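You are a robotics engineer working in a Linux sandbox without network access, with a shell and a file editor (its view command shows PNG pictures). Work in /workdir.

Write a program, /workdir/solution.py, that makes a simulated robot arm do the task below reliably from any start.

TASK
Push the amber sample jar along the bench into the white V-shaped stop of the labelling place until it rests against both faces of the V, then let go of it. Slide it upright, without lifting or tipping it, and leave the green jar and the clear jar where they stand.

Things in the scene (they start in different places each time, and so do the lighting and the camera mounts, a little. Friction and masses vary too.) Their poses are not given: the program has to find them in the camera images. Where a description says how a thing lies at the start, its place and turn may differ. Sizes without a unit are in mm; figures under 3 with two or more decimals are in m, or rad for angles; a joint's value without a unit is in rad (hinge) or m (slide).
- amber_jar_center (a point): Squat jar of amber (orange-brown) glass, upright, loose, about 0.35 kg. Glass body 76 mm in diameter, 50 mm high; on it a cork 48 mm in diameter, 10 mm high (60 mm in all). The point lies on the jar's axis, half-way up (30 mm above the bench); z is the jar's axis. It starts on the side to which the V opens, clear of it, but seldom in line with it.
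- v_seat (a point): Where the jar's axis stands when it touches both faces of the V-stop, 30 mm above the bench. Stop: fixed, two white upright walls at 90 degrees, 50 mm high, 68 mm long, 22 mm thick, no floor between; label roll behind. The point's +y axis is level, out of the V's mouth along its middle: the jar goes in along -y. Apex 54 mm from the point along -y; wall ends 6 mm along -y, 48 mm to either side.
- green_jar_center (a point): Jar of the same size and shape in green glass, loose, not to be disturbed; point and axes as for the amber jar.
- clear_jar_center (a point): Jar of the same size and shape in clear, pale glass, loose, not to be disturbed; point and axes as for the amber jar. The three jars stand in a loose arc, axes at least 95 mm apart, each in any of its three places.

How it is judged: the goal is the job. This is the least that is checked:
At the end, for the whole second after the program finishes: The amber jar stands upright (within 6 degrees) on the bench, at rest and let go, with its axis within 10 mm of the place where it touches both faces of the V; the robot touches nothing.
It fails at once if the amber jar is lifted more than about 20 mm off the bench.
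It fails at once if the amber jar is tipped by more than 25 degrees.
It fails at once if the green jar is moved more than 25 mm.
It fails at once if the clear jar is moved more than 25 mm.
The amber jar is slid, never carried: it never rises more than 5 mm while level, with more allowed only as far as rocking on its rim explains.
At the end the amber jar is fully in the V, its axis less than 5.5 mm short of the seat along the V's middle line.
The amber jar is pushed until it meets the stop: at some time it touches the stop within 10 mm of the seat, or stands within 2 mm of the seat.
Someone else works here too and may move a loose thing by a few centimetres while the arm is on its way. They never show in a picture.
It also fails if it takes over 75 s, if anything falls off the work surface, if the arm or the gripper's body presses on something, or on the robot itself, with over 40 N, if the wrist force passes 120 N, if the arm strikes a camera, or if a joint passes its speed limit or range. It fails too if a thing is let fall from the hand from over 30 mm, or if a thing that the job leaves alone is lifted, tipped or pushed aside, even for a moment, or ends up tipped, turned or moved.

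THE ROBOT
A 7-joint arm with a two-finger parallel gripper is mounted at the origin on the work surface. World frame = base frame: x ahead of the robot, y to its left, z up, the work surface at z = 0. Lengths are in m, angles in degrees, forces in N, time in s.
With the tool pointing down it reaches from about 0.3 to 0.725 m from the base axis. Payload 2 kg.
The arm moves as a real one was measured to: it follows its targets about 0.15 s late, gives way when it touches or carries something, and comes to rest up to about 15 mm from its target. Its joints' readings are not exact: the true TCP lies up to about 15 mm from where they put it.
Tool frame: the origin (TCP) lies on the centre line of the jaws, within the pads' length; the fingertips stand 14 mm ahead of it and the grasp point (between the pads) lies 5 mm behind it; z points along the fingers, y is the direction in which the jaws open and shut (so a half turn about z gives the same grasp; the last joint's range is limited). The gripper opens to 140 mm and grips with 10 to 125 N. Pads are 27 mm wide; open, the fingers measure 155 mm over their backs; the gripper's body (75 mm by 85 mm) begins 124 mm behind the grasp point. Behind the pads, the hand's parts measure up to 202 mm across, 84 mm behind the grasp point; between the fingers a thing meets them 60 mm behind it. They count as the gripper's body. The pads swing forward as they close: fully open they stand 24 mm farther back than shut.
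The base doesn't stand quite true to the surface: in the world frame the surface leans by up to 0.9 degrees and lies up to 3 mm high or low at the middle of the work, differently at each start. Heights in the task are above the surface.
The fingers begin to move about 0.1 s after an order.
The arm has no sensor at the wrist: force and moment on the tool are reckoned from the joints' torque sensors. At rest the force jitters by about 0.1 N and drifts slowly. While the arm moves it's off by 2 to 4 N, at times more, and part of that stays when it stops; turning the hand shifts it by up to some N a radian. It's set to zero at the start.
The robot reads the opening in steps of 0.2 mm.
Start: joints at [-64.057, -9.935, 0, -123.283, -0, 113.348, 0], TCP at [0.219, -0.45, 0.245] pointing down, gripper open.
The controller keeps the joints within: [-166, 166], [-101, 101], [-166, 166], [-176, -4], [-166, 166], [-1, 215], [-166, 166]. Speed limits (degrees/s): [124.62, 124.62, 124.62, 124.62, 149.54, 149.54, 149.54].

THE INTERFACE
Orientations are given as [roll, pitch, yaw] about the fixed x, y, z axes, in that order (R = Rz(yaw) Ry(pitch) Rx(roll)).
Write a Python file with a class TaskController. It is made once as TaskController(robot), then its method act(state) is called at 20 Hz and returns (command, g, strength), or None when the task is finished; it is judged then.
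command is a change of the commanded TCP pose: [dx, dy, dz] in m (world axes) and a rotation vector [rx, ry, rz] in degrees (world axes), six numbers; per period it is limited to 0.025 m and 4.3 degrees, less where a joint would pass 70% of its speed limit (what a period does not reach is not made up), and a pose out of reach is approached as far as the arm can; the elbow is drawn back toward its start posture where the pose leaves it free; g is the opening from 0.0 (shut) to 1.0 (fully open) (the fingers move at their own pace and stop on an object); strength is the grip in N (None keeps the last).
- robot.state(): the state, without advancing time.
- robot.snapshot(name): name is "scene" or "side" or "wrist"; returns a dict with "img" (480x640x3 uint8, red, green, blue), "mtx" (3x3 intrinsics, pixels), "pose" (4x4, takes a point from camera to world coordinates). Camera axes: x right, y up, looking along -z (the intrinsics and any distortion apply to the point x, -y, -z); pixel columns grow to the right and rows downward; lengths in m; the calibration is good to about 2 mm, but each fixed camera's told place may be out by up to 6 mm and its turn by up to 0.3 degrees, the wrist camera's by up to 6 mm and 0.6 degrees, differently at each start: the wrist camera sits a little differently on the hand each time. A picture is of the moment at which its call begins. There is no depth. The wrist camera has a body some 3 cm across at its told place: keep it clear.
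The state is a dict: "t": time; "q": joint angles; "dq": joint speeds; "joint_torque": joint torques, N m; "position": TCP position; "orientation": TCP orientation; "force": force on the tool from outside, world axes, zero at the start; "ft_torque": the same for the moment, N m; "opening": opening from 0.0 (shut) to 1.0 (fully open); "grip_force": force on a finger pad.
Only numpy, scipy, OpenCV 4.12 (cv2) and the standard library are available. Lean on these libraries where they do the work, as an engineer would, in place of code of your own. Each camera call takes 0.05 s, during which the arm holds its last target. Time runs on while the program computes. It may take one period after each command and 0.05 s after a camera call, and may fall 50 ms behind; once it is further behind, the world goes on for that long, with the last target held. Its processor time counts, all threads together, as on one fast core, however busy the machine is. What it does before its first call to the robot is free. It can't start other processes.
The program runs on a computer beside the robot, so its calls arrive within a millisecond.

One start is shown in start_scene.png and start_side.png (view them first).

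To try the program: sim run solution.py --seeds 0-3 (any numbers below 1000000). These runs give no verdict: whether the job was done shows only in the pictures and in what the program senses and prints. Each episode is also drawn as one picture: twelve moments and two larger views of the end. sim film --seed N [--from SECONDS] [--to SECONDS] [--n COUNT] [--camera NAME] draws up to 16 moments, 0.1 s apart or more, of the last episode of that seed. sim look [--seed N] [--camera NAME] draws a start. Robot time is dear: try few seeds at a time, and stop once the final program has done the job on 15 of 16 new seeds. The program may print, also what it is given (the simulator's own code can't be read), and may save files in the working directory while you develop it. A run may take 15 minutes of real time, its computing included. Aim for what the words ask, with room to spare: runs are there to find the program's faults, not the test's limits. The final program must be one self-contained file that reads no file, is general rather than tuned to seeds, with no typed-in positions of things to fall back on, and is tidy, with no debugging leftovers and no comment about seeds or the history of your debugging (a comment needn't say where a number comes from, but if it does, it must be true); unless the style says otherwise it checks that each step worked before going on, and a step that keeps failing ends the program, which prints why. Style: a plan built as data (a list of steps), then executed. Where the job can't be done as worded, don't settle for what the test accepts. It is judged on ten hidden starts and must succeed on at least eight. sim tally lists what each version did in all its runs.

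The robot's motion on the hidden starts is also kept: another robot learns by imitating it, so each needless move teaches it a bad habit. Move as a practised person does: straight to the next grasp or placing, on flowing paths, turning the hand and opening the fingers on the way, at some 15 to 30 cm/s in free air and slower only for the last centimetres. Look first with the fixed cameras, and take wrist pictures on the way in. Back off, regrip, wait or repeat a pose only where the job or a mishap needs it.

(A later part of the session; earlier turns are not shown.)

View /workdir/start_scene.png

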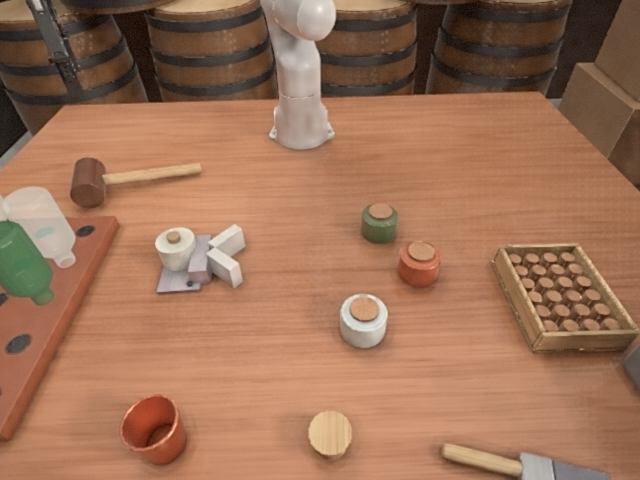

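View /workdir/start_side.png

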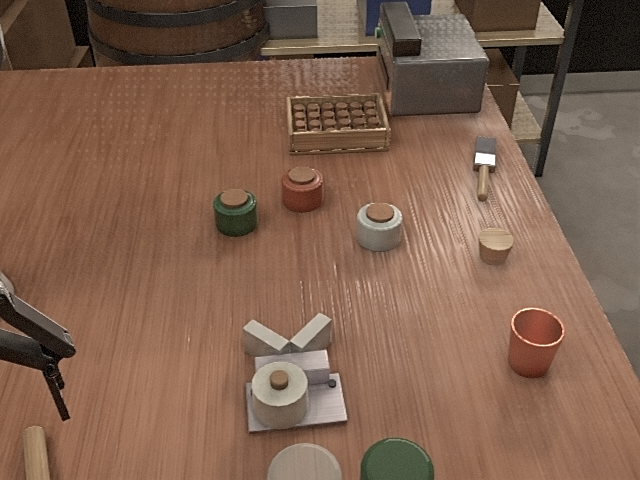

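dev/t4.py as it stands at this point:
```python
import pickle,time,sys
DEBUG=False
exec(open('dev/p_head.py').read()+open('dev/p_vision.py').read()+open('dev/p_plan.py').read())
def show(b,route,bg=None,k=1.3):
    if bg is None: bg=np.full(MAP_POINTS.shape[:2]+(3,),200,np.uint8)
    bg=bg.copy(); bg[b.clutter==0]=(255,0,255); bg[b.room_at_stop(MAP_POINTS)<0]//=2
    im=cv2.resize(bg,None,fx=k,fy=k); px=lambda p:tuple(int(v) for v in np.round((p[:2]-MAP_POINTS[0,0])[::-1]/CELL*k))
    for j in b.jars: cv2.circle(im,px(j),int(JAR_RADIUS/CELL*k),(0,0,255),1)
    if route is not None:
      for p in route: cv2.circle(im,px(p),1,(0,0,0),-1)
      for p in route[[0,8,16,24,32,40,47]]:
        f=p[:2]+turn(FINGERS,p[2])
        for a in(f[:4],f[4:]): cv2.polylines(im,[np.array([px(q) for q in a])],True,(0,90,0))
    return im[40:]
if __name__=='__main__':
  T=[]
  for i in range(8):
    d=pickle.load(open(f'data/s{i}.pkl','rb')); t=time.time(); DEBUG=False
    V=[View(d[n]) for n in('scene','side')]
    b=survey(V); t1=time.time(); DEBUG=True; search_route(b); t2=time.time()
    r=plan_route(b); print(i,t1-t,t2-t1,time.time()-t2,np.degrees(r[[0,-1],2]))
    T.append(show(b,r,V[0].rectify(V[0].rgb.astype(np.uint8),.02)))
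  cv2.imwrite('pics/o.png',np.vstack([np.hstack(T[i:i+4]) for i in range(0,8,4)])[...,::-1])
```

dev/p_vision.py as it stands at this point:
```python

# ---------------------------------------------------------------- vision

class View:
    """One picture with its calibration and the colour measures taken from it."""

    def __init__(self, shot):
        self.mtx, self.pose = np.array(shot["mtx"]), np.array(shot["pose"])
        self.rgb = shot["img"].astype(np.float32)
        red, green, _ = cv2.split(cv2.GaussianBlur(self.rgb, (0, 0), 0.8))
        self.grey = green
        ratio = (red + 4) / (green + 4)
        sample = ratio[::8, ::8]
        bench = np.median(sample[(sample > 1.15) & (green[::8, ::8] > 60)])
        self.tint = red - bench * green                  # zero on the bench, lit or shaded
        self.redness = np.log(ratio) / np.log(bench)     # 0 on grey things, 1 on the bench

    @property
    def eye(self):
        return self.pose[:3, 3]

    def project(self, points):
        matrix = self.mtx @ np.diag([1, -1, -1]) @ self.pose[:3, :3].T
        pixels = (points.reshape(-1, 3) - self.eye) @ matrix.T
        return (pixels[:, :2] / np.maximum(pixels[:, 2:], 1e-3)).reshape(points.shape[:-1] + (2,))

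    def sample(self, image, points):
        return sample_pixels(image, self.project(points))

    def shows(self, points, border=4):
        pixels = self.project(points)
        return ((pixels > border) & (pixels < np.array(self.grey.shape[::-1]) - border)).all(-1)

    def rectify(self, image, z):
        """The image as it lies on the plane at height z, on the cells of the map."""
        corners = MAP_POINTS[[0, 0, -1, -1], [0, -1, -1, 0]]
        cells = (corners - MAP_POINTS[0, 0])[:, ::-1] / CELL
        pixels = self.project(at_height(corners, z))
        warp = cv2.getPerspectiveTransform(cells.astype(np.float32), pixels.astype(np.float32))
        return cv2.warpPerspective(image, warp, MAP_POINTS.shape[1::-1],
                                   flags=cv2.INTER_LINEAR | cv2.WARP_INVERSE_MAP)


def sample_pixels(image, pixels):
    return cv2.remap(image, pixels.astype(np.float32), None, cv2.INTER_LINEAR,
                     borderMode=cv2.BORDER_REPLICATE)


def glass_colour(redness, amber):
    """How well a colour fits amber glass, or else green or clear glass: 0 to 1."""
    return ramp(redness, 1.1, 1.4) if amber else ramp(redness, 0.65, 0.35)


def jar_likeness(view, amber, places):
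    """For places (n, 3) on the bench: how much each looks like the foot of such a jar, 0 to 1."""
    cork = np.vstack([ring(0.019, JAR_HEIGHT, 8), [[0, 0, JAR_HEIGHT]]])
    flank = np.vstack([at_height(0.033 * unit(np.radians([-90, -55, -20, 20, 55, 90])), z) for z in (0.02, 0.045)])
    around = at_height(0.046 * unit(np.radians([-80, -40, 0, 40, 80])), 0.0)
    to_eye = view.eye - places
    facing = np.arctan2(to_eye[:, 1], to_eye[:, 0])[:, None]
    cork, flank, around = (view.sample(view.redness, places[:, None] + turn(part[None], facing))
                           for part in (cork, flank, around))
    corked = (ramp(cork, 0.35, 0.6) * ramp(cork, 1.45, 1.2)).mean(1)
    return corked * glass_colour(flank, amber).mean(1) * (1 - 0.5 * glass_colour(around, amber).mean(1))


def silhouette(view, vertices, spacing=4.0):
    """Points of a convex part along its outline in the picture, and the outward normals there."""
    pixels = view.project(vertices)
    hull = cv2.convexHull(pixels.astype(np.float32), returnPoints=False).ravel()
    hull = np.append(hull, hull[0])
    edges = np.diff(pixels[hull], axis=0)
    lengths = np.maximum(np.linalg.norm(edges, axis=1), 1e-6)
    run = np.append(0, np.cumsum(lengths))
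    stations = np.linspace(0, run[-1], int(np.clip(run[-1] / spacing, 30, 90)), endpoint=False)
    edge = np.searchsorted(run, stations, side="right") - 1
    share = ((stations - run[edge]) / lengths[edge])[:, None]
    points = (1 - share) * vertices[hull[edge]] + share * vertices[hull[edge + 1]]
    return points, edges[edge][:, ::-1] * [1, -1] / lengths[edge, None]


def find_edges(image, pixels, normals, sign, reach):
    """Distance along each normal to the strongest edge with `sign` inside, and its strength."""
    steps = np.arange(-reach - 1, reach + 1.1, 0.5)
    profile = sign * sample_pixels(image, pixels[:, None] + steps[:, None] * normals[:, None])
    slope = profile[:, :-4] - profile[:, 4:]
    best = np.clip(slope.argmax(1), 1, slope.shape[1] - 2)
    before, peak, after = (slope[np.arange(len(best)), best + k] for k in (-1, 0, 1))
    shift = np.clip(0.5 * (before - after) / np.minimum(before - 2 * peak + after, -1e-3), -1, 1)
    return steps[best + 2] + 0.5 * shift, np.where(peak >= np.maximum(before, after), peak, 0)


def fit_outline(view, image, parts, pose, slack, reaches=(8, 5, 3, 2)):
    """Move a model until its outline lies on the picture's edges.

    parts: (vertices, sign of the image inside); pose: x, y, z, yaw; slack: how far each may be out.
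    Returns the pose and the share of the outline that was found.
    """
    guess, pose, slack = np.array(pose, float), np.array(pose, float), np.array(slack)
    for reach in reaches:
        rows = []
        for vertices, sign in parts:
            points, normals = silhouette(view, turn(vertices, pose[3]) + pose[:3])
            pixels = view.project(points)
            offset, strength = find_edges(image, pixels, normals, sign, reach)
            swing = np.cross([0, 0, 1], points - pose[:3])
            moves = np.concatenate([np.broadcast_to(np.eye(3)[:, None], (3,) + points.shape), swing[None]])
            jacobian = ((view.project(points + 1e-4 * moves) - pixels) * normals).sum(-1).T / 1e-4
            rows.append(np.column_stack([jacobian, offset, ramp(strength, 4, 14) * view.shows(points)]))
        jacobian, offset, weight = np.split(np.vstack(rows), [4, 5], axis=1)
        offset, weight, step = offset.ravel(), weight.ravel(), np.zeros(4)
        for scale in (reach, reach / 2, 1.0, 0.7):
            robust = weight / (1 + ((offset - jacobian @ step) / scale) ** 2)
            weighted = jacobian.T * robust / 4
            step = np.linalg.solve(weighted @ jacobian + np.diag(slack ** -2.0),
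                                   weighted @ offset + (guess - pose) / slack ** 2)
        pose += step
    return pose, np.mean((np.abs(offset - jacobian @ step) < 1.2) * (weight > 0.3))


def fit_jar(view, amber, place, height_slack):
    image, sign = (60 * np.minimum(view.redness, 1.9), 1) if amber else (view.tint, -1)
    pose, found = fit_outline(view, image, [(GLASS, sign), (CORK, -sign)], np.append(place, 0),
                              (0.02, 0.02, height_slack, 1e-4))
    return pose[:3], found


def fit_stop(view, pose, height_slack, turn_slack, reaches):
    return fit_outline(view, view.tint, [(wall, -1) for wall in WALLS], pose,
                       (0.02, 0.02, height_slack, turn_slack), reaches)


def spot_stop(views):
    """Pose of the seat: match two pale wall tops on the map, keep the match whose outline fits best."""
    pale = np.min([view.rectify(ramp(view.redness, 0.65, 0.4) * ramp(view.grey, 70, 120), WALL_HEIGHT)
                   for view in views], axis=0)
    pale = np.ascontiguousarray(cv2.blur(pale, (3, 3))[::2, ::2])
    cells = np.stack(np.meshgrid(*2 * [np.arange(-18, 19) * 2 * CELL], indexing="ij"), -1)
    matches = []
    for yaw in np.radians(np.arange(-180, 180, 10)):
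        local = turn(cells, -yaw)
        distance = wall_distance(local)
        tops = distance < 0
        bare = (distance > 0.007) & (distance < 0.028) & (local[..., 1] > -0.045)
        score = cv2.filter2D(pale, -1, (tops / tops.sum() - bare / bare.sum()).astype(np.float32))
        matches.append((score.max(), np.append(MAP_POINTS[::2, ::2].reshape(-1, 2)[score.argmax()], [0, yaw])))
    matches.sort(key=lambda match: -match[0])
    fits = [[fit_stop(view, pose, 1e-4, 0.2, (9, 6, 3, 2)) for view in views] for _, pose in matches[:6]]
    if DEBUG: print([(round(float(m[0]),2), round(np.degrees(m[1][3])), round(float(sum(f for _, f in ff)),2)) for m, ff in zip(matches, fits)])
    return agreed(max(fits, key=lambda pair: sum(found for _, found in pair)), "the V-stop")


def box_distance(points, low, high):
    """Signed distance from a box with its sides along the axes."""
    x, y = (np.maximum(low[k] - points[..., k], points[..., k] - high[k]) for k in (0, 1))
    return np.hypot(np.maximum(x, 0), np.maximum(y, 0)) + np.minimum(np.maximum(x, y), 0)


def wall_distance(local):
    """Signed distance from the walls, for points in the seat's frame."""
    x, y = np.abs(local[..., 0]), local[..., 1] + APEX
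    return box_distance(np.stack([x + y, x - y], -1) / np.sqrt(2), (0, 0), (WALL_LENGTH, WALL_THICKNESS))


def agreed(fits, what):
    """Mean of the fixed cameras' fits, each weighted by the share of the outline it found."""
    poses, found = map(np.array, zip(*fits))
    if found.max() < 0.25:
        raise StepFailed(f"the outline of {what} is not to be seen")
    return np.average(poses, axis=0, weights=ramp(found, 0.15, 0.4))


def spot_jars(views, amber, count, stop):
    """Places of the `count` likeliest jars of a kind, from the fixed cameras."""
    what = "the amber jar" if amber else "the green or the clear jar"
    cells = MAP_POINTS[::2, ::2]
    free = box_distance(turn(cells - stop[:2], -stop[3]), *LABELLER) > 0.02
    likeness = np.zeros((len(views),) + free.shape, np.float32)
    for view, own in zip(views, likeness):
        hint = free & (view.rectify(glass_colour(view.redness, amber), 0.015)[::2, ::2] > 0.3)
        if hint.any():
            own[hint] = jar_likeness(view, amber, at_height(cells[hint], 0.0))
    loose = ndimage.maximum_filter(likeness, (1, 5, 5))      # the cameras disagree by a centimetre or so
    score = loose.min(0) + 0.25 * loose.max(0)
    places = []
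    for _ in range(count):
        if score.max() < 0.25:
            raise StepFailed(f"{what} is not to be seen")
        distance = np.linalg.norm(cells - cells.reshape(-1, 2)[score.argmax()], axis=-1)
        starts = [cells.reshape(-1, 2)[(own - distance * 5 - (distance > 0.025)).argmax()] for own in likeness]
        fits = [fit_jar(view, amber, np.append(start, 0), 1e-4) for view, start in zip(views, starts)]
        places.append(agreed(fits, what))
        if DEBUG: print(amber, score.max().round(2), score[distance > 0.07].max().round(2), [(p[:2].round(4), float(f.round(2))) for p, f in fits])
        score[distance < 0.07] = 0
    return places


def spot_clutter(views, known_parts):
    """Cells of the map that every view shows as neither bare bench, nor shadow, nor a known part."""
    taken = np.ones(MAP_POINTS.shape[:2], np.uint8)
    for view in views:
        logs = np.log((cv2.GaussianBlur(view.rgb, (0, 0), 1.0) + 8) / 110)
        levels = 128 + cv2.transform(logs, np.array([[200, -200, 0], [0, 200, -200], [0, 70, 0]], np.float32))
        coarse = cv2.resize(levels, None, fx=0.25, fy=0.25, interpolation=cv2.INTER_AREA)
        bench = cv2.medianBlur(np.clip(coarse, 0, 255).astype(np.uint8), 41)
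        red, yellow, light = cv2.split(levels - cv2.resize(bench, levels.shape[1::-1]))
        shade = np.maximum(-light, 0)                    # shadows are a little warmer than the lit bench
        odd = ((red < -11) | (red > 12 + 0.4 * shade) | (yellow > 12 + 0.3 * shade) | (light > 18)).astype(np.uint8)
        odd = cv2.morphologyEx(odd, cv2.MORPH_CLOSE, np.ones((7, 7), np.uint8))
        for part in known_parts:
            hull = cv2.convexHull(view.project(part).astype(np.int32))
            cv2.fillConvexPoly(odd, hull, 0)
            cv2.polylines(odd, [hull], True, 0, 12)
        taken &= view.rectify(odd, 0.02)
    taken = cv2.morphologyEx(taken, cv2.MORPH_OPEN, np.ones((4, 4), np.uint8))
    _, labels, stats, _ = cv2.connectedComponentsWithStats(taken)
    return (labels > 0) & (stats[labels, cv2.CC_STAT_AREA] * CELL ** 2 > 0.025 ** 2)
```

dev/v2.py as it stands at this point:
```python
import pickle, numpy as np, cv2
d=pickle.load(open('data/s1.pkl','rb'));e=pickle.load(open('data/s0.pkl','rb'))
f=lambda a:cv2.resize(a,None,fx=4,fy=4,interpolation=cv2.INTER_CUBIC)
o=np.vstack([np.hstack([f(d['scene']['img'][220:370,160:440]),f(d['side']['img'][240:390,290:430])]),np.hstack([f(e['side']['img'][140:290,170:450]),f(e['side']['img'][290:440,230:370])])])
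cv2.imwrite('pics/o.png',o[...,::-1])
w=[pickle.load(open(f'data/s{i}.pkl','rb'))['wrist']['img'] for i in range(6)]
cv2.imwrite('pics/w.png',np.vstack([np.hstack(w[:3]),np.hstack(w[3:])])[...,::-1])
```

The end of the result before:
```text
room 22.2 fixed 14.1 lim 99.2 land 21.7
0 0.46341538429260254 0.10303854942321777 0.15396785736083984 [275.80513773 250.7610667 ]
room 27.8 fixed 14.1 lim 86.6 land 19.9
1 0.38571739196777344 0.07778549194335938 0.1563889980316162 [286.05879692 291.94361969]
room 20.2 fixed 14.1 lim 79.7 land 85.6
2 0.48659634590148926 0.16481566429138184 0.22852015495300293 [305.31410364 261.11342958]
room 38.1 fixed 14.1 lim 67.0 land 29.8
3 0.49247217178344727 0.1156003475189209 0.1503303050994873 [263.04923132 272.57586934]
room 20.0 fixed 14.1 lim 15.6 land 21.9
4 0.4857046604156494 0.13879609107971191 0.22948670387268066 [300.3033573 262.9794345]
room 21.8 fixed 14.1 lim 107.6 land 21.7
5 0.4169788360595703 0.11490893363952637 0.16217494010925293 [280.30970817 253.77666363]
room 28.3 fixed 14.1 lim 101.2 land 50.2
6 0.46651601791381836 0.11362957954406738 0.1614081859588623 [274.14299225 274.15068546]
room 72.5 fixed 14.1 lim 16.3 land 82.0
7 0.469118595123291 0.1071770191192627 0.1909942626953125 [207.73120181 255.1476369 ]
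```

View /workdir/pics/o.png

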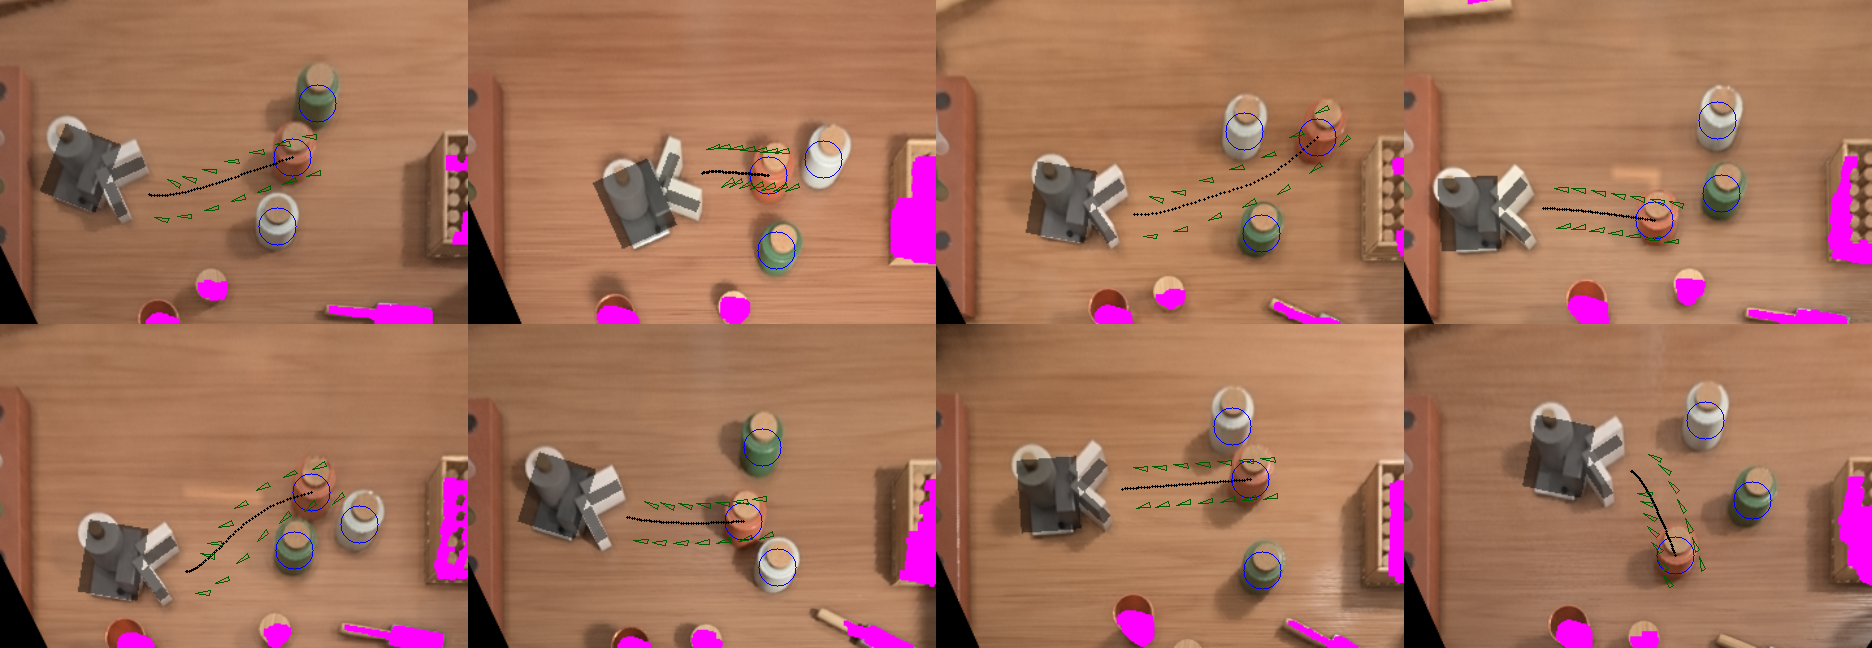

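```bash
cd /workdir; python3 - <<'E'
s=open('dev/p_vision.py').read()
s=s.replace('''    """Cells of the map that every view shows as neither bare bench, nor shadow, nor a known part."""
    taken = np.ones(MAP_POINTS.shape[:2], np.uint8)
''','''    """Cells of the map that no view shows as bare bench and some view shows as more than a shadow."""
    marks = []
''')
a=s.index("        odd = ((red <"); b=s.index("    taken = cv2.morphologyEx(taken")
s=s[:a]+'''        odd = (red < -11) | (red > 12 + 0.4 * shade) | (yellow > 12 + 0.3 * shade) | (light > 18)
        mark = cv2.morphologyEx(np.maximum(2 * odd, shade > 14).astype(np.uint8), cv2.MORPH_CLOSE, np.ones((7, 7)))
        for part in known_parts:
            hull = cv2.convexHull(view.project(part).astype(np.int32))
            cv2.fillConvexPoly(mark, hull, 0)
            cv2.polylines(mark, [hull], True, 0, 12)
        marks.append(view.rectify(mark, 0.02))
    taken = ((np.min(marks, axis=0) > 0) & (np.max(marks, axis=0) > 1)).astype(np.uint8)
'''+s[b:]
open('dev/p_vision.py','w').write(s)
E
OMP_NUM_THREADS=1 python3 dev/t4.py >/dev/null
cat > dev/p_exp.py <<'E'
import pickle
DEBUG=False
class TaskController:
    def __init__(s, robot): s.r=robot; s.g=s.run(); s.log=[]; s.shots=[]
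    def act(s, st):
        s.st=st
        try: return next(s.g)
        except StopIteration:
            pickle.dump(dict(log=s.log,shots=s.shots,bench=s.b),open('/workdir/data/exp.pkl','wb')) if 0 else pickle.dump(dict(log=s.log,shots=s.shots,jars=s.b.jars,stop=s.b.stop),open('/workdir/data/exp.pkl','wb'))
    def go(s,f,T,every=.45):
        t0=s.r.state()['t']; last=t0
        while True:
            st=s.r.state()
            if st['t']-last>every:
                s.shots.append((st,s.r.snapshot('wrist'))); last=st['t']; st=s.r.state()
            u=min((st['t']-t0+.05)/T,1); p=f(u*u*(3-2*u))
            d=p-s.c; n=np.linalg.norm(d[:3]); d[:3]*=min(1,.0245/max(n,1e-9)); d[3]=np.clip(d[3],-.074,.074); s.c=s.c+d
            s.log.append((st,s.c.copy()))
            yield np.r_[d[:3],0,0,np.degrees(d[3])],CRADLE_OPENING/.14,60
            if u>=1: return
    def run(s):
        s.shots.append((s.st,s.r.snapshot('wrist')))
        s.b=b=survey([View(s.r.snapshot(n)) for n in('scene','side')]); r=plan_route(b); print('t',s.r.state()['t'])
        s.c=np.r_[s.st['position'],np.radians(s.st['orientation'][2])]
        hand=lambda p,gap,z:np.r_[p[:2]-(CRADLE_DEPTH+gap)*unit(p[2]),z,p[2]-np.pi]
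        line=lambda a,b:(lambda u:a+(b-a)*u)
        yield from s.go(line(s.c,hand(r[0],.025,.11)),3.5)
        yield from s.go(line(s.c,s.c),.7)
        yield from s.go(line(s.c,hand(r[0],.025,.04)),1.)
        yield from s.go(line(s.c,s.c),.7)
        R=np.vstack([behind(r[0],.025),r,behind(r[-1],-RUN_IN)]); L=route_lengths(R)
        yield from s.go(lambda u:hand(resample(R,u*L[-1],L),0,.04),3.5)
        yield from s.go(line(s.c,s.c),.5)
        yield from s.go(line(s.c,s.c+np.r_[.02*unit(b.inward),0,0]),1.5)
        yield from s.go(line(s.c,s.c),.5)
        yield from s.go(line(s.c,s.c+np.r_[-.045*unit(b.inward),0,0]),.8)
        yield from s.go(line(s.c,s.c+[0,0,.08,0]),1)
E
cat dev/p_head.py dev/p_vision.py dev/p_plan.py dev/p_exp.py > dev/exp.py; sim run dev/exp.py --seeds 6
cat > dev/v3.py <<'E'
import pickle,numpy as np,cv2
np.set_printoptions(precision=1,suppress=True,linewidth=200)
d=pickle.load(open('data/exp.pkl','rb')); print(d['jars']*1e3,d['stop']*1e3)
for st,c in d['log'][::2]:
    o=st['orientation']
    print('%.2f'%st['t'],c[:3]*1e3,(st['position']-c[:3])*1e3,np.array([(o[0]%360)-180,o[1],o[2]-np.degrees(c[3])]),st['force'],'%.1f %.1f'%(st['opening']*140,st['grip_force']))
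I=[cv2.putText(cv2.resize(s['img'],None,fx=.5,fy=.5),'%.2f'%st['t'],(5,15),0,.5,(255,255,255)) for st,s in d['shots']]
I+=[I[0]*0]*(-len(I)%6)
cv2.imwrite('pics/w.png',np.vstack([np.hstack(I[i:i+6]) for i in range(0,len(I),6)])[...,::-1])
E
python3 dev/v3.py
```

View /workdir/pics/w.png

View /workdir/pics/o.png

```text
seed 6: ran (15.66 s, 0.11 s of it while the program computed)
  peaks (forces smoothed over 0.04 s; joint_speed as a share of its limit): {'wrist_N': 7.16, 'joint_speed': 0.32}
  printed:
    t 0.2583
seed 6 drawn, picture: /workdir/pics/film_9_6.png
1 run
[[525.  153.6  -0. ]
 [701.  177.4  -0. ]
 [422.5 120.1   0. ]] [ 544.9 -112.1   -0.    73.1]
0.26 [ 218.8 -449.   244.9] [-0.2 -0.4  0.1] [-0.   0.  -0.1] [-0.  0.  0.] 140.0 0.0
0.36 [ 220.3 -445.9  244.3] [-1.6 -3.6  0.7] [ 0.   0.  -0.8] [ 0. -0.  0.] 140.0 0.0
0.46 [ 223.1 -439.7  243.1] [-4.3 -9.5  1.9] [-0.   0.  -2.3] [ 0.2  0.  -0.2] 117.7 0.0
0.56 [ 227.1 -430.8  241.2] [ -7.1 -16.8   2.6] [-0.   0.2 -4.2] [ 0.  -1.3  1.6] 92.7 0.0
0.66 [ 232.3 -419.3  238.9] [ -8.7 -23.7   2.2] [-0.1  0.5 -5.9] [-0.5 -1.7  2.2] 67.7 0.0
0.81 [ 242.2 -397.5  234.5] [-10.7 -32.1   1.7] [-0.2  1.1 -8.2] [-1.3 -0.6  0.6] 59.9 0.0
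0.91 [ 250.  -380.3  231. ] [-13.7 -38.2   3.4] [-0.3  1.4 -9.8] [-1.4 -1.6 -0.5] 59.9 0.0
1.01 [ 258.7 -361.1  227.1] [-15.9 -40.6   4.6] [ -0.4   1.8 -10.7] [-2.  -0.6  0.7] 59.9 0.0
1.11 [ 268.2 -340.2  222.8] [-17.8 -41.6   5.8] [ -0.5   2.2 -11.6] [-2.6  0.6  1.6] 59.9 0.0
1.26 [ 283.8 -305.9  215.9] [-21.2 -44.2   7.6] [ -0.4   2.7 -13. ] [-1.5  2.6  0.4] 59.9 0.0
1.36 [ 295.  -281.3  210.9] [-24.9 -50.3   9.2] [ -0.3   2.7 -14.7] [-3.7 -0.7  2.4] 59.9 0.0
1.46 [ 306.6 -255.6  205.7] [-24.8 -50.6   8.8] [  0.    2.9 -14.9] [-4.2  2.4  0.9] 59.9 0.0
1.56 [ 318.7 -229.   200.3] [-24.2 -49.9   8.4] [  0.2   2.9 -15.1] [-3.9  0.9 -0.2] 59.9 0.0
1.71 [ 334.8 -193.5  193. ] [-23.  -45.7   7.9] [  0.3   2.8 -13.3] [-4.3 -1.9 -1. ] 59.9 0.0
1.81 [ 350.2 -159.7  186.2] [-28.6 -56.3  10.3] [  0.2   2.6 -16.4] [-6.1 -0.4 -0.3] 59.9 0.0
1.91 [ 363.1 -131.3  180.4] [-30.6 -60.2  11.2] [  0.4   2.4 -17.9] [-6.2 -1.7  0.8] 59.9 0.0
2.01 [ 376.  -102.8  174.6] [-28.6 -56.2  10.4] [  0.5   2.3 -17.2] [-4.3 -2.7 -1.1] 59.9 0.0
2.11 [388.9 -74.4 168.9] [-28.4 -53.1  10.7] [  0.3   2.1 -16.6] [-5.6  1.4 -0.9] 59.9 0.0
2.26 [407.9 -32.4 160.3] [-31.1 -54.1  13.7] [ -0.1   1.6 -14.9] [-6.9  1.1 -0. ] 59.9 0.0
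2.36 [420.4  -5.1 154.8] [-34.7 -60.9  15.5] [ -0.4   1.3 -17.7] [-7.2 -3.9  0. ] 59.9 0.0
2.46 [432.4  21.5 149.4] [-34.3 -59.5  14.6] [ -0.6   1.  -17.2] [-5.3 -2.5  0.3] 59.9 0.0
2.56 [444.1  47.2 144.2] [-32.7 -52.9  13.3] [ -0.7   0.8 -15.9] [-6.7 -2.7  0. ] 59.9 0.0
2.71 [459.7  81.5 137.2] [-30.  -43.6  12.2] [ -0.2   0.2 -13.5] [-8.1 -3.3  1.9] 59.9 0.0
2.81 [470.8 106.  132.2] [-31.3 -45.2  12.5] [  0.2  -0.2 -15.2] [-6.9 -6.1 -0.9] 59.9 0.0
2.91 [480.3 127.  127.9] [-30.  -45.5  12.6] [  0.2  -0.3 -14.6] [-6.9 -4.3  1.8] 59.9 0.0
3.01 [489.  146.2 124. ] [-27.8 -39.1  12.2] [  0.2  -0.5 -13.1] [-6.7 -3.2  0.1] 59.9 0.0
3.11 [496.8 163.4 120.5] [-26.3 -33.2  10.8] [  0.2  -0.5 -11.9] [-6.  -5.1  1.3] 59.9 0.0
3.26 [506.7 185.1 116.1] [-23.5 -28.4   8.6] [  0.4  -0.5 -10.3] [-4.8 -4.2 -0.5] 59.9 0.0
3.36 [512.  196.7 113.8] [-21.6 -27.3   7.4] [ 0.4 -0.5 -9.4] [-5.2 -8.1 -0.4] 59.9 0.0
3.46 [516.  205.6 112. ] [-18.2 -21.6   6.6] [ 0.3 -0.5 -7.8] [-5.4 -6.3  0.5] 59.9 0.0
3.56 [518.8 211.7 110.7] [-15.  -13.8   5. ] [ 0.3 -0.6 -6.2] [-4.3 -7.1 -0.1] 59.9 0.0
3.71 [520.4 215.3 110. ] [-9.9 -3.3  2. ] [ 0.2 -0.8 -3.7] [-7.1 -5.8 -0.6] 59.9 0.0
3.81 [520.4 215.3 110. ] [-6.6  0.8  0.4] [ 0.2 -0.8 -2.4] [-6.  -7.1 -0.5] 59.9 0.0
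3.91 [520.4 215.3 110. ] [-4.5  1.9 -0.3] [ 0.2 -0.9 -1.8] [-6.1 -6.2 -1.9] 59.9 0.0
4.01 [520.4 215.3 110. ] [-3.5  1.6 -0.3] [ 0.1 -0.8 -1.4] [-6.2 -5.9 -2.3] 59.9 0.0
4.11 [520.4 215.3 110. ] [-3.   1.2 -0.3] [ 0.1 -0.7 -1.3] [-5.6 -6.1 -1.2] 59.9 0.0
4.26 [520.4 215.3 110. ] [-2.7  0.9 -0.6] [ 0.1 -0.6 -1.2] [-5.7 -6.3 -1.5] 59.9 0.0
4.36 [520.4 215.3 110. ] [-2.6  0.7 -0.7] [ 0.  -0.5 -1.1] [-5.5 -6.  -1.3] 59.9 0.0
4.46 [520.4 215.3 110. ] [-2.4  0.5 -0.8] [ 0.  -0.4 -1.1] [-5.5 -6.7 -1.9] 59.9 0.0
4.56 [520.4 215.3 108. ] [-2.1  0.1  1.1] [-0.  -0.4 -1.1] [-5.3 -7.  -1.6] 59.9 0.0
4.66 [520.4 215.3 102.7] [-2.  -0.3  6.2] [-0.  -0.3 -1. ] [-6.  -7.3 -1.5] 59.9 0.0
4.76 [520.4 215.3  94.9] [-2.1 -0.7 13.4] [ 0.  -0.2 -1. ] [-6.5 -7.6 -0.5] 59.9 0.0
4.86 [520.4 215.3  85.4] [-3.4 -1.2 19.6] [ 0.3 -0.1 -1. ] [-5.9 -6.4 -0.6] 59.9 0.0
5.01 [520.4 215.3  69.8] [-6.3 -1.7 23.2] [ 1.1  0.  -1. ] [-7.9 -6.9  0.2] 59.9 0.0
5.11 [520.4 215.3  59.7] [-7.1 -1.3 23. ] [ 1.4 -0.1 -1. ] [-6.4 -7.1 -0. ] 59.9 0.0
5.21 [520.4 215.3  50.9] [-7.3 -0.6 21. ] [ 1.5 -0.3 -1.1] [-6.9 -7.4  0.8] 59.9 0.0
5.31 [520.4 215.3  44.3] [-7.8 -0.2 16.2] [ 1.6 -0.4 -1.1] [-7.6 -6.2  0.3] 59.9 0.0
5.41 [520.4 215.3  40.5] [-7.7  0.1 10.3] [ 1.6 -0.5 -1.1] [-6.8 -4.9  0.9] 59.9 0.0
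5.56 [520.4 215.3  40. ] [-6.9  0.5  1.8] [ 1.6 -0.5 -1. ] [-6.4 -8.1  0.5] 59.9 0.0
5.66 [520.4 215.3  40. ] [-6.3  0.7  0.1] [ 1.5 -0.5 -1. ] [-4.4 -8.   0.9] 59.9 0.0
5.76 [520.4 215.3  40. ] [-5.8  0.7  0. ] [ 1.4 -0.4 -1. ] [-5.5 -6.9  1.7] 59.9 0.0
5.86 [520.4 215.3  40. ] [-5.5  0.5 -0.1] [ 1.4 -0.4 -1. ] [-5.2 -7.4  0.8] 59.9 0.0
5.96 [520.4 215.3  40. ] [-5.3  0.2 -0.2] [ 1.3 -0.3 -1. ] [-5.2 -7.1  0.7] 59.9 0.0
6.11 [520.4 215.3  40. ] [-5.1 -0.3 -0.4] [ 1.3 -0.2 -1. ] [-5.4 -6.5  0.9] 59.9 0.0
6.21 [520.4 215.3  40. ] [-5.  -0.5 -0.5] [ 1.2 -0.1 -1. ] [-4.7 -6.4  1. ] 59.9 0.0
6.31 [520.5 214.6  40. ] [-4.9 -0.1 -0.6] [ 1.2 -0.  -1. ] [-4.9 -6.1  0.7] 59.9 0.0
6.41 [520.6 212.5  40. ] [-4.8  1.6 -0.7] [ 1.2  0.  -1. ] [-5.5 -6.   0.4] 59.9 0.0
6.51 [520.9 209.2  40. ] [-4.8  4.  -0.8] [ 1.2  0.1 -0.9] [-5.9 -5.9  0.2] 59.9 0.0
6.61 [521.2 204.8  40. ] [-4.3  6.4 -1. ] [ 1.2  0.2 -0.9] [-5.2 -6.  -0.2] 59.9 0.0
6.76 [521.9 196.   40. ] [-2.8  9.1 -1.3] [ 1.1  0.4 -0.9] [-4.9 -5.9 -1.1] 59.9 0.0
6.86 [522.4 188.9  40. ] [-2.2 11.3 -1.9] [ 1.2  0.5 -0.9] [-5.2 -5.3 -0.4] 59.9 0.0
6.96 [523. 181.  40.] [-1.8 13.5 -2.9] [ 1.2  0.7 -0.8] [-4.8 -5.4 -0. ] 59.9 0.0
7.06 [523.6 172.2  40. ] [-1.  14.4 -4.3] [ 1.2  0.9 -0.8] [-7.4 -5.8  0.5] 59.9 0.0
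7.16 [524.4 162.7  40. ] [ 0.2 16.6 -4.8] [ 1.1  0.9 -0.7] [-6.2 -5.6  0.8] 59.9 0.5
7.31 [525.5 147.2  40. ] [ 0.2 19.9 -4.8] [ 1.2  0.9 -0.6] [-5.7 -5.   1.8] 59.9 0.6
7.41 [526.4 136.2  40. ] [-0.5 22.3 -4.8] [ 1.2  0.9 -0.7] [-5.4 -5.5  0.8] 59.9 0.6
7.51 [527.2 124.8  40. ] [-0.6 22.1 -4.9] [ 1.3  0.9 -0.7] [-5.8 -5.9  0.5] 59.9 0.6
7.61 [528.1 113.   40. ] [-0.6 21.  -4.9] [ 1.3  1.  -0.7] [-5.7 -5.6  0.8] 59.9 0.6
7.76 [529.5  94.8  40. ] [-0.9 21.2 -4.9] [ 1.3  0.9 -0.8] [-5.  -4.8 -0.7] 59.9 0.6
7.86 [530.4  82.4  40. ] [-1.3 23.1 -4.9] [ 1.4  0.9 -0.8] [-5.8 -3.4 -0.6] 59.9 0.6
7.96 [531.3  70.   40. ] [-1.6 24.5 -5. ] [ 1.4  0.9 -0.7] [-6.6 -4.   1.1] 59.9 0.6
8.06 [532.3  57.5  40. ] [-1.6 22.9 -4.9] [ 1.4  0.9 -0.8] [-7.1 -5.6 -0.9] 59.9 0.5
8.21 [533.7  39.   40. ] [-1.7 20.8 -5. ] [ 1.4  0.8 -0.8] [-5.9 -5.9  0.1] 59.9 0.5
8.31 [534.6  27.   40. ] [-2.1 22.  -5. ] [ 1.5  0.8 -0.8] [-5.2 -4.8 -2. ] 59.9 0.6
8.41 [535.5  15.2  40. ] [-2.4 23.1 -5. ] [ 1.5  0.8 -0.7] [-5.8 -4.1 -0.6] 59.9 0.6
8.51 [536.3   3.7  40. ] [-2.4 21.2 -5. ] [ 1.5  0.7 -0.8] [-5.4 -5.  -0. ] 59.9 0.5
8.61 [537.1  -7.3  40. ] [-2.8 18.9 -4.9] [ 1.5  0.7 -0.8] [-6.1 -4.3 -0.3] 59.9 0.5
8.76 [538.3 -22.7  40. ] [-3.7 17.6 -4.9] [ 1.5  0.7 -0.8] [-5.4 -6.2  0.1] 59.9 0.5
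8.86 [539.  -32.3  40. ] [-4.4 18.8 -4.8] [ 1.5  0.6 -0.7] [-6.5 -5.8 -0.6] 59.9 0.6
8.96 [539.7 -41.   40. ] [-5.1 17.4 -4.7] [ 1.4  0.6 -0.7] [-6.1 -4.3 -1.1] 59.9 0.6
9.06 [540.3 -49.   40. ] [-5.9 14.6 -4.6] [ 1.4  0.6 -0.7] [-4.4 -4.8 -1. ] 59.9 0.6
9.21 [541.  -59.3  40. ] [-6.7 11.8 -3.9] [ 1.3  0.6 -0.7] [-6.2 -7.9 -3.3] 59.9 0.6
9.31 [541.4 -64.8  40. ] [-6.7 11.3 -3.3] [ 1.2  0.5 -0.7] [-4.8 -8.4 -1.4] 59.9 0.6
9.41 [541.7 -69.3  40. ] [-6.7 10.5 -2.7] [ 1.1  0.5 -0.6] [-4.1 -8.3 -2.5] 59.9 0.6
9.51 [542.  -72.6  40. ] [-6.7  7.8 -2.1] [ 1.   0.5 -0.6] [-5.1 -8.5 -1.7] 59.9 0.6
9.61 [542.1 -74.7  40. ] [-6.7  4.8 -1.6] [ 1.   0.5 -0.6] [-4.3 -7.3 -0. ] 59.9 0.6
9.76 [542.2 -75.4  40. ] [-6.5  1.4 -1.1] [ 0.9  0.5 -0.6] [-4.6 -7.1 -1. ] 59.9 0.6
9.86 [542.2 -75.4  40. ] [-6.5  0.5 -1. ] [ 0.9  0.5 -0.6] [-5.  -6.4 -1.4] 59.9 0.6
9.96 [542.2 -75.4  40. ] [-6.5  0.5 -1. ] [ 0.9  0.5 -0.6] [-5.5 -6.2 -1.4] 59.9 0.6
10.06 [542.2 -75.4  40. ] [-6.5  0.5 -1. ] [ 0.9  0.5 -0.6] [-5.3 -6.2 -1.5] 59.9 0.6
10.16 [542.2 -75.4  40. ] [-6.5  0.4 -1. ] [ 0.9  0.5 -0.6] [-5.2 -6.  -1.2] 59.9 0.7
10.31 [542.2 -75.4  40. ] [-6.5  0.3 -0.9] [ 0.9  0.5 -0.6] [-5.3 -6.3 -1.1] 59.9 0.6
10.41 [542.2 -75.6  40. ] [-6.5  0.3 -0.9] [ 0.9  0.5 -0.6] [-5.5 -6.4 -1.2] 59.9 0.6
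10.51 [542.3 -76.3  40. ] [-6.6  0.9 -0.9] [ 0.9  0.5 -0.6] [-5.5 -6.  -1.1] 59.9 0.6
10.61 [542.3 -77.4  40. ] [-6.6  1.8 -0.9] [ 0.9  0.5 -0.6] [-5.7 -6.  -1. ] 59.9 0.6
10.71 [542.4 -78.9  40. ] [-6.7  2.7 -0.8] [ 0.9  0.5 -0.6] [-6.4 -6.2 -0.5] 59.9 0.6
10.81 [542.6 -80.5  40. ] [-6.9  3.2 -0.7] [ 0.9  0.5 -0.7] [-6.6 -5.9 -1. ] 59.9 0.6
10.96 [542.8 -83.3  40. ] [-7.   3.6 -0.5] [ 0.8  0.5 -0.7] [-7.1 -5.8 -1.5] 59.9 1.0
11.06 [542.9 -85.3  40. ] [-6.9  5.2 -0.3] [ 0.8  0.4 -0.7] [-7.1 -4.9 -1.7] 59.9 1.1
11.16 [543.1 -87.3  40. ] [-6.8  6.7 -0.3] [ 0.8  0.4 -0.7] [-6.5 -4.1 -1.7] 59.9 1.5
11.26 [543.2 -89.2  40. ] [-6.3  7.8 -0.2] [ 0.7  0.3 -0.6] [-5.  -3.2 -1.7] 59.9 1.9
11.41 [543.4 -91.8  40. ] [-5.3  9.2 -0.2] [ 0.6  0.2 -0.6] [-5.  -3.  -1.1] 59.9 2.3
11.51 [543.5 -93.2  40. ] [-4.7  9.9 -0.2] [ 0.6  0.1 -0.6] [-4.6 -2.1 -1.1] 59.9 2.6
11.61 [543.6 -94.3  40. ] [-4.2 10.4 -0.1] [ 0.5  0.1 -0.6] [-3.8 -1.3 -1.7] 59.9 2.8
11.71 [543.6 -95.1  40. ] [-3.7 10.4 -0.1] [ 0.5 -0.  -0.6] [-3.6 -1.4 -0.8] 59.9 3.2
11.81 [543.7 -95.3  40. ] [-3.3 10.3 -0.1] [ 0.4 -0.1 -0.6] [-3.6 -1.  -0.7] 59.9 3.3
11.96 [543.7 -95.3  40. ] [-2.9  9.9 -0.1] [ 0.4 -0.1 -0.6] [-3.7 -1.  -1.5] 59.9 3.3
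12.06 [543.7 -95.3  40. ] [-2.8  9.9 -0.1] [ 0.4 -0.1 -0.6] [-4.1 -0.7 -1.1] 59.9 3.3
12.16 [543.7 -95.3  40. ] [-2.8  9.9 -0.1] [ 0.4 -0.1 -0.6] [-4.1 -0.9 -1.3] 59.9 3.2
12.26 [543.7 -95.3  40. ] [-2.8  9.9 -0.1] [ 0.4 -0.2 -0.6] [-4.1 -1.1 -1.2] 59.9 3.2
12.36 [543.7 -95.3  40. ] [-2.8  9.9 -0.1] [ 0.4 -0.2 -0.7] [-4.1 -1.5 -1.1] 59.9 3.2
12.51 [543.6 -94.8  40. ] [-2.8  9.4 -0.1] [ 0.4 -0.2 -0.7] [-4.1 -1.3 -0.7] 59.9 3.2
12.61 [543.3 -91.2  40. ] [-2.5  5.8 -0.1] [ 0.4 -0.2 -0.7] [-4.  -1.7 -0.6] 59.9 3.1
12.71 [542.9 -84.9  40. ] [-2.  -0.3 -0.1] [ 0.4 -0.2 -0.7] [-4.5 -3.6 -1. ] 59.9 2.5
12.81 [542.3 -77.1  40. ] [-1.4 -7.5 -0.2] [ 0.4 -0.2 -0.6] [-5.6 -7.1 -1.1] 59.9 1.3
12.91 [541.7 -68.7  40. ] [ -0.5 -14.1  -0.2] [ 0.4 -0.3 -0.4] [-6.1 -7.7  0.3] 59.9 0.0
13.06 [540.9 -57.4  40. ] [  1.1 -15.3  -0.7] [ 0.4 -0.5  0.2] [-4.8 -8.  -2.3] 59.9 0.0
13.16 [540.5 -52.4  40. ] [  1.4 -11.8  -1.5] [ 0.5 -0.7  0.4] [-4.8 -6.9 -0.7] 59.9 0.0
13.26 [540.4 -50.4  40. ] [ 1.2 -6.  -2.3] [ 0.6 -0.8  0.5] [-4.9 -7.6  0.6] 59.9 0.0
13.36 [540.4 -50.4  42.2] [ 0.8  0.4 -5.2] [ 0.7 -0.8  0.5] [-5.2 -7.5 -0.2] 59.9 0.0
13.46 [540.4 -50.4  48.3] [  0.8   2.6 -11.4] [ 0.7 -0.8  0.5] [-5.  -6.9 -1.1] 59.9 0.0
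13.56 [540.4 -50.4  57.3] [  1.2   2.6 -19.7] [ 0.6 -0.8  0.4] [-5.  -8.4 -1.4] 59.9 0.0
13.66 [540.4 -50.4  68.2] [  3.4   2.3 -26.5] [ 0.2 -0.7  0.4] [-6.2 -8.4 -0.3] 59.9 0.0
13.81 [540.4 -50.4  86. ] [  8.    2.  -30.3] [-0.7 -0.6  0.4] [-6.3 -7.5 -0.1] 59.9 0.0
13.91 [540.4 -50.4  97.5] [  8.5   2.  -30.1] [-1.  -0.6  0.4] [-4.9 -8.4 -0.9] 59.9 0.0
14.01 [540.4 -50.4 107.5] [  8.3   2.2 -27.6] [-1.1 -0.6  0.5] [-5.1 -7.7 -0.7] 59.9 0.0
14.11 [540.4 -50.4 115.1] [  8.4   2.3 -21.7] [-1.1 -0.6  0.5] [-5.9 -5.8 -0.4] 59.9 0.0
14.21 [540.4 -50.4 119.4] [  7.9   2.5 -14.6] [-1.1 -0.6  0.5] [-5.4 -5.5 -0.2] 59.9 0.0
```

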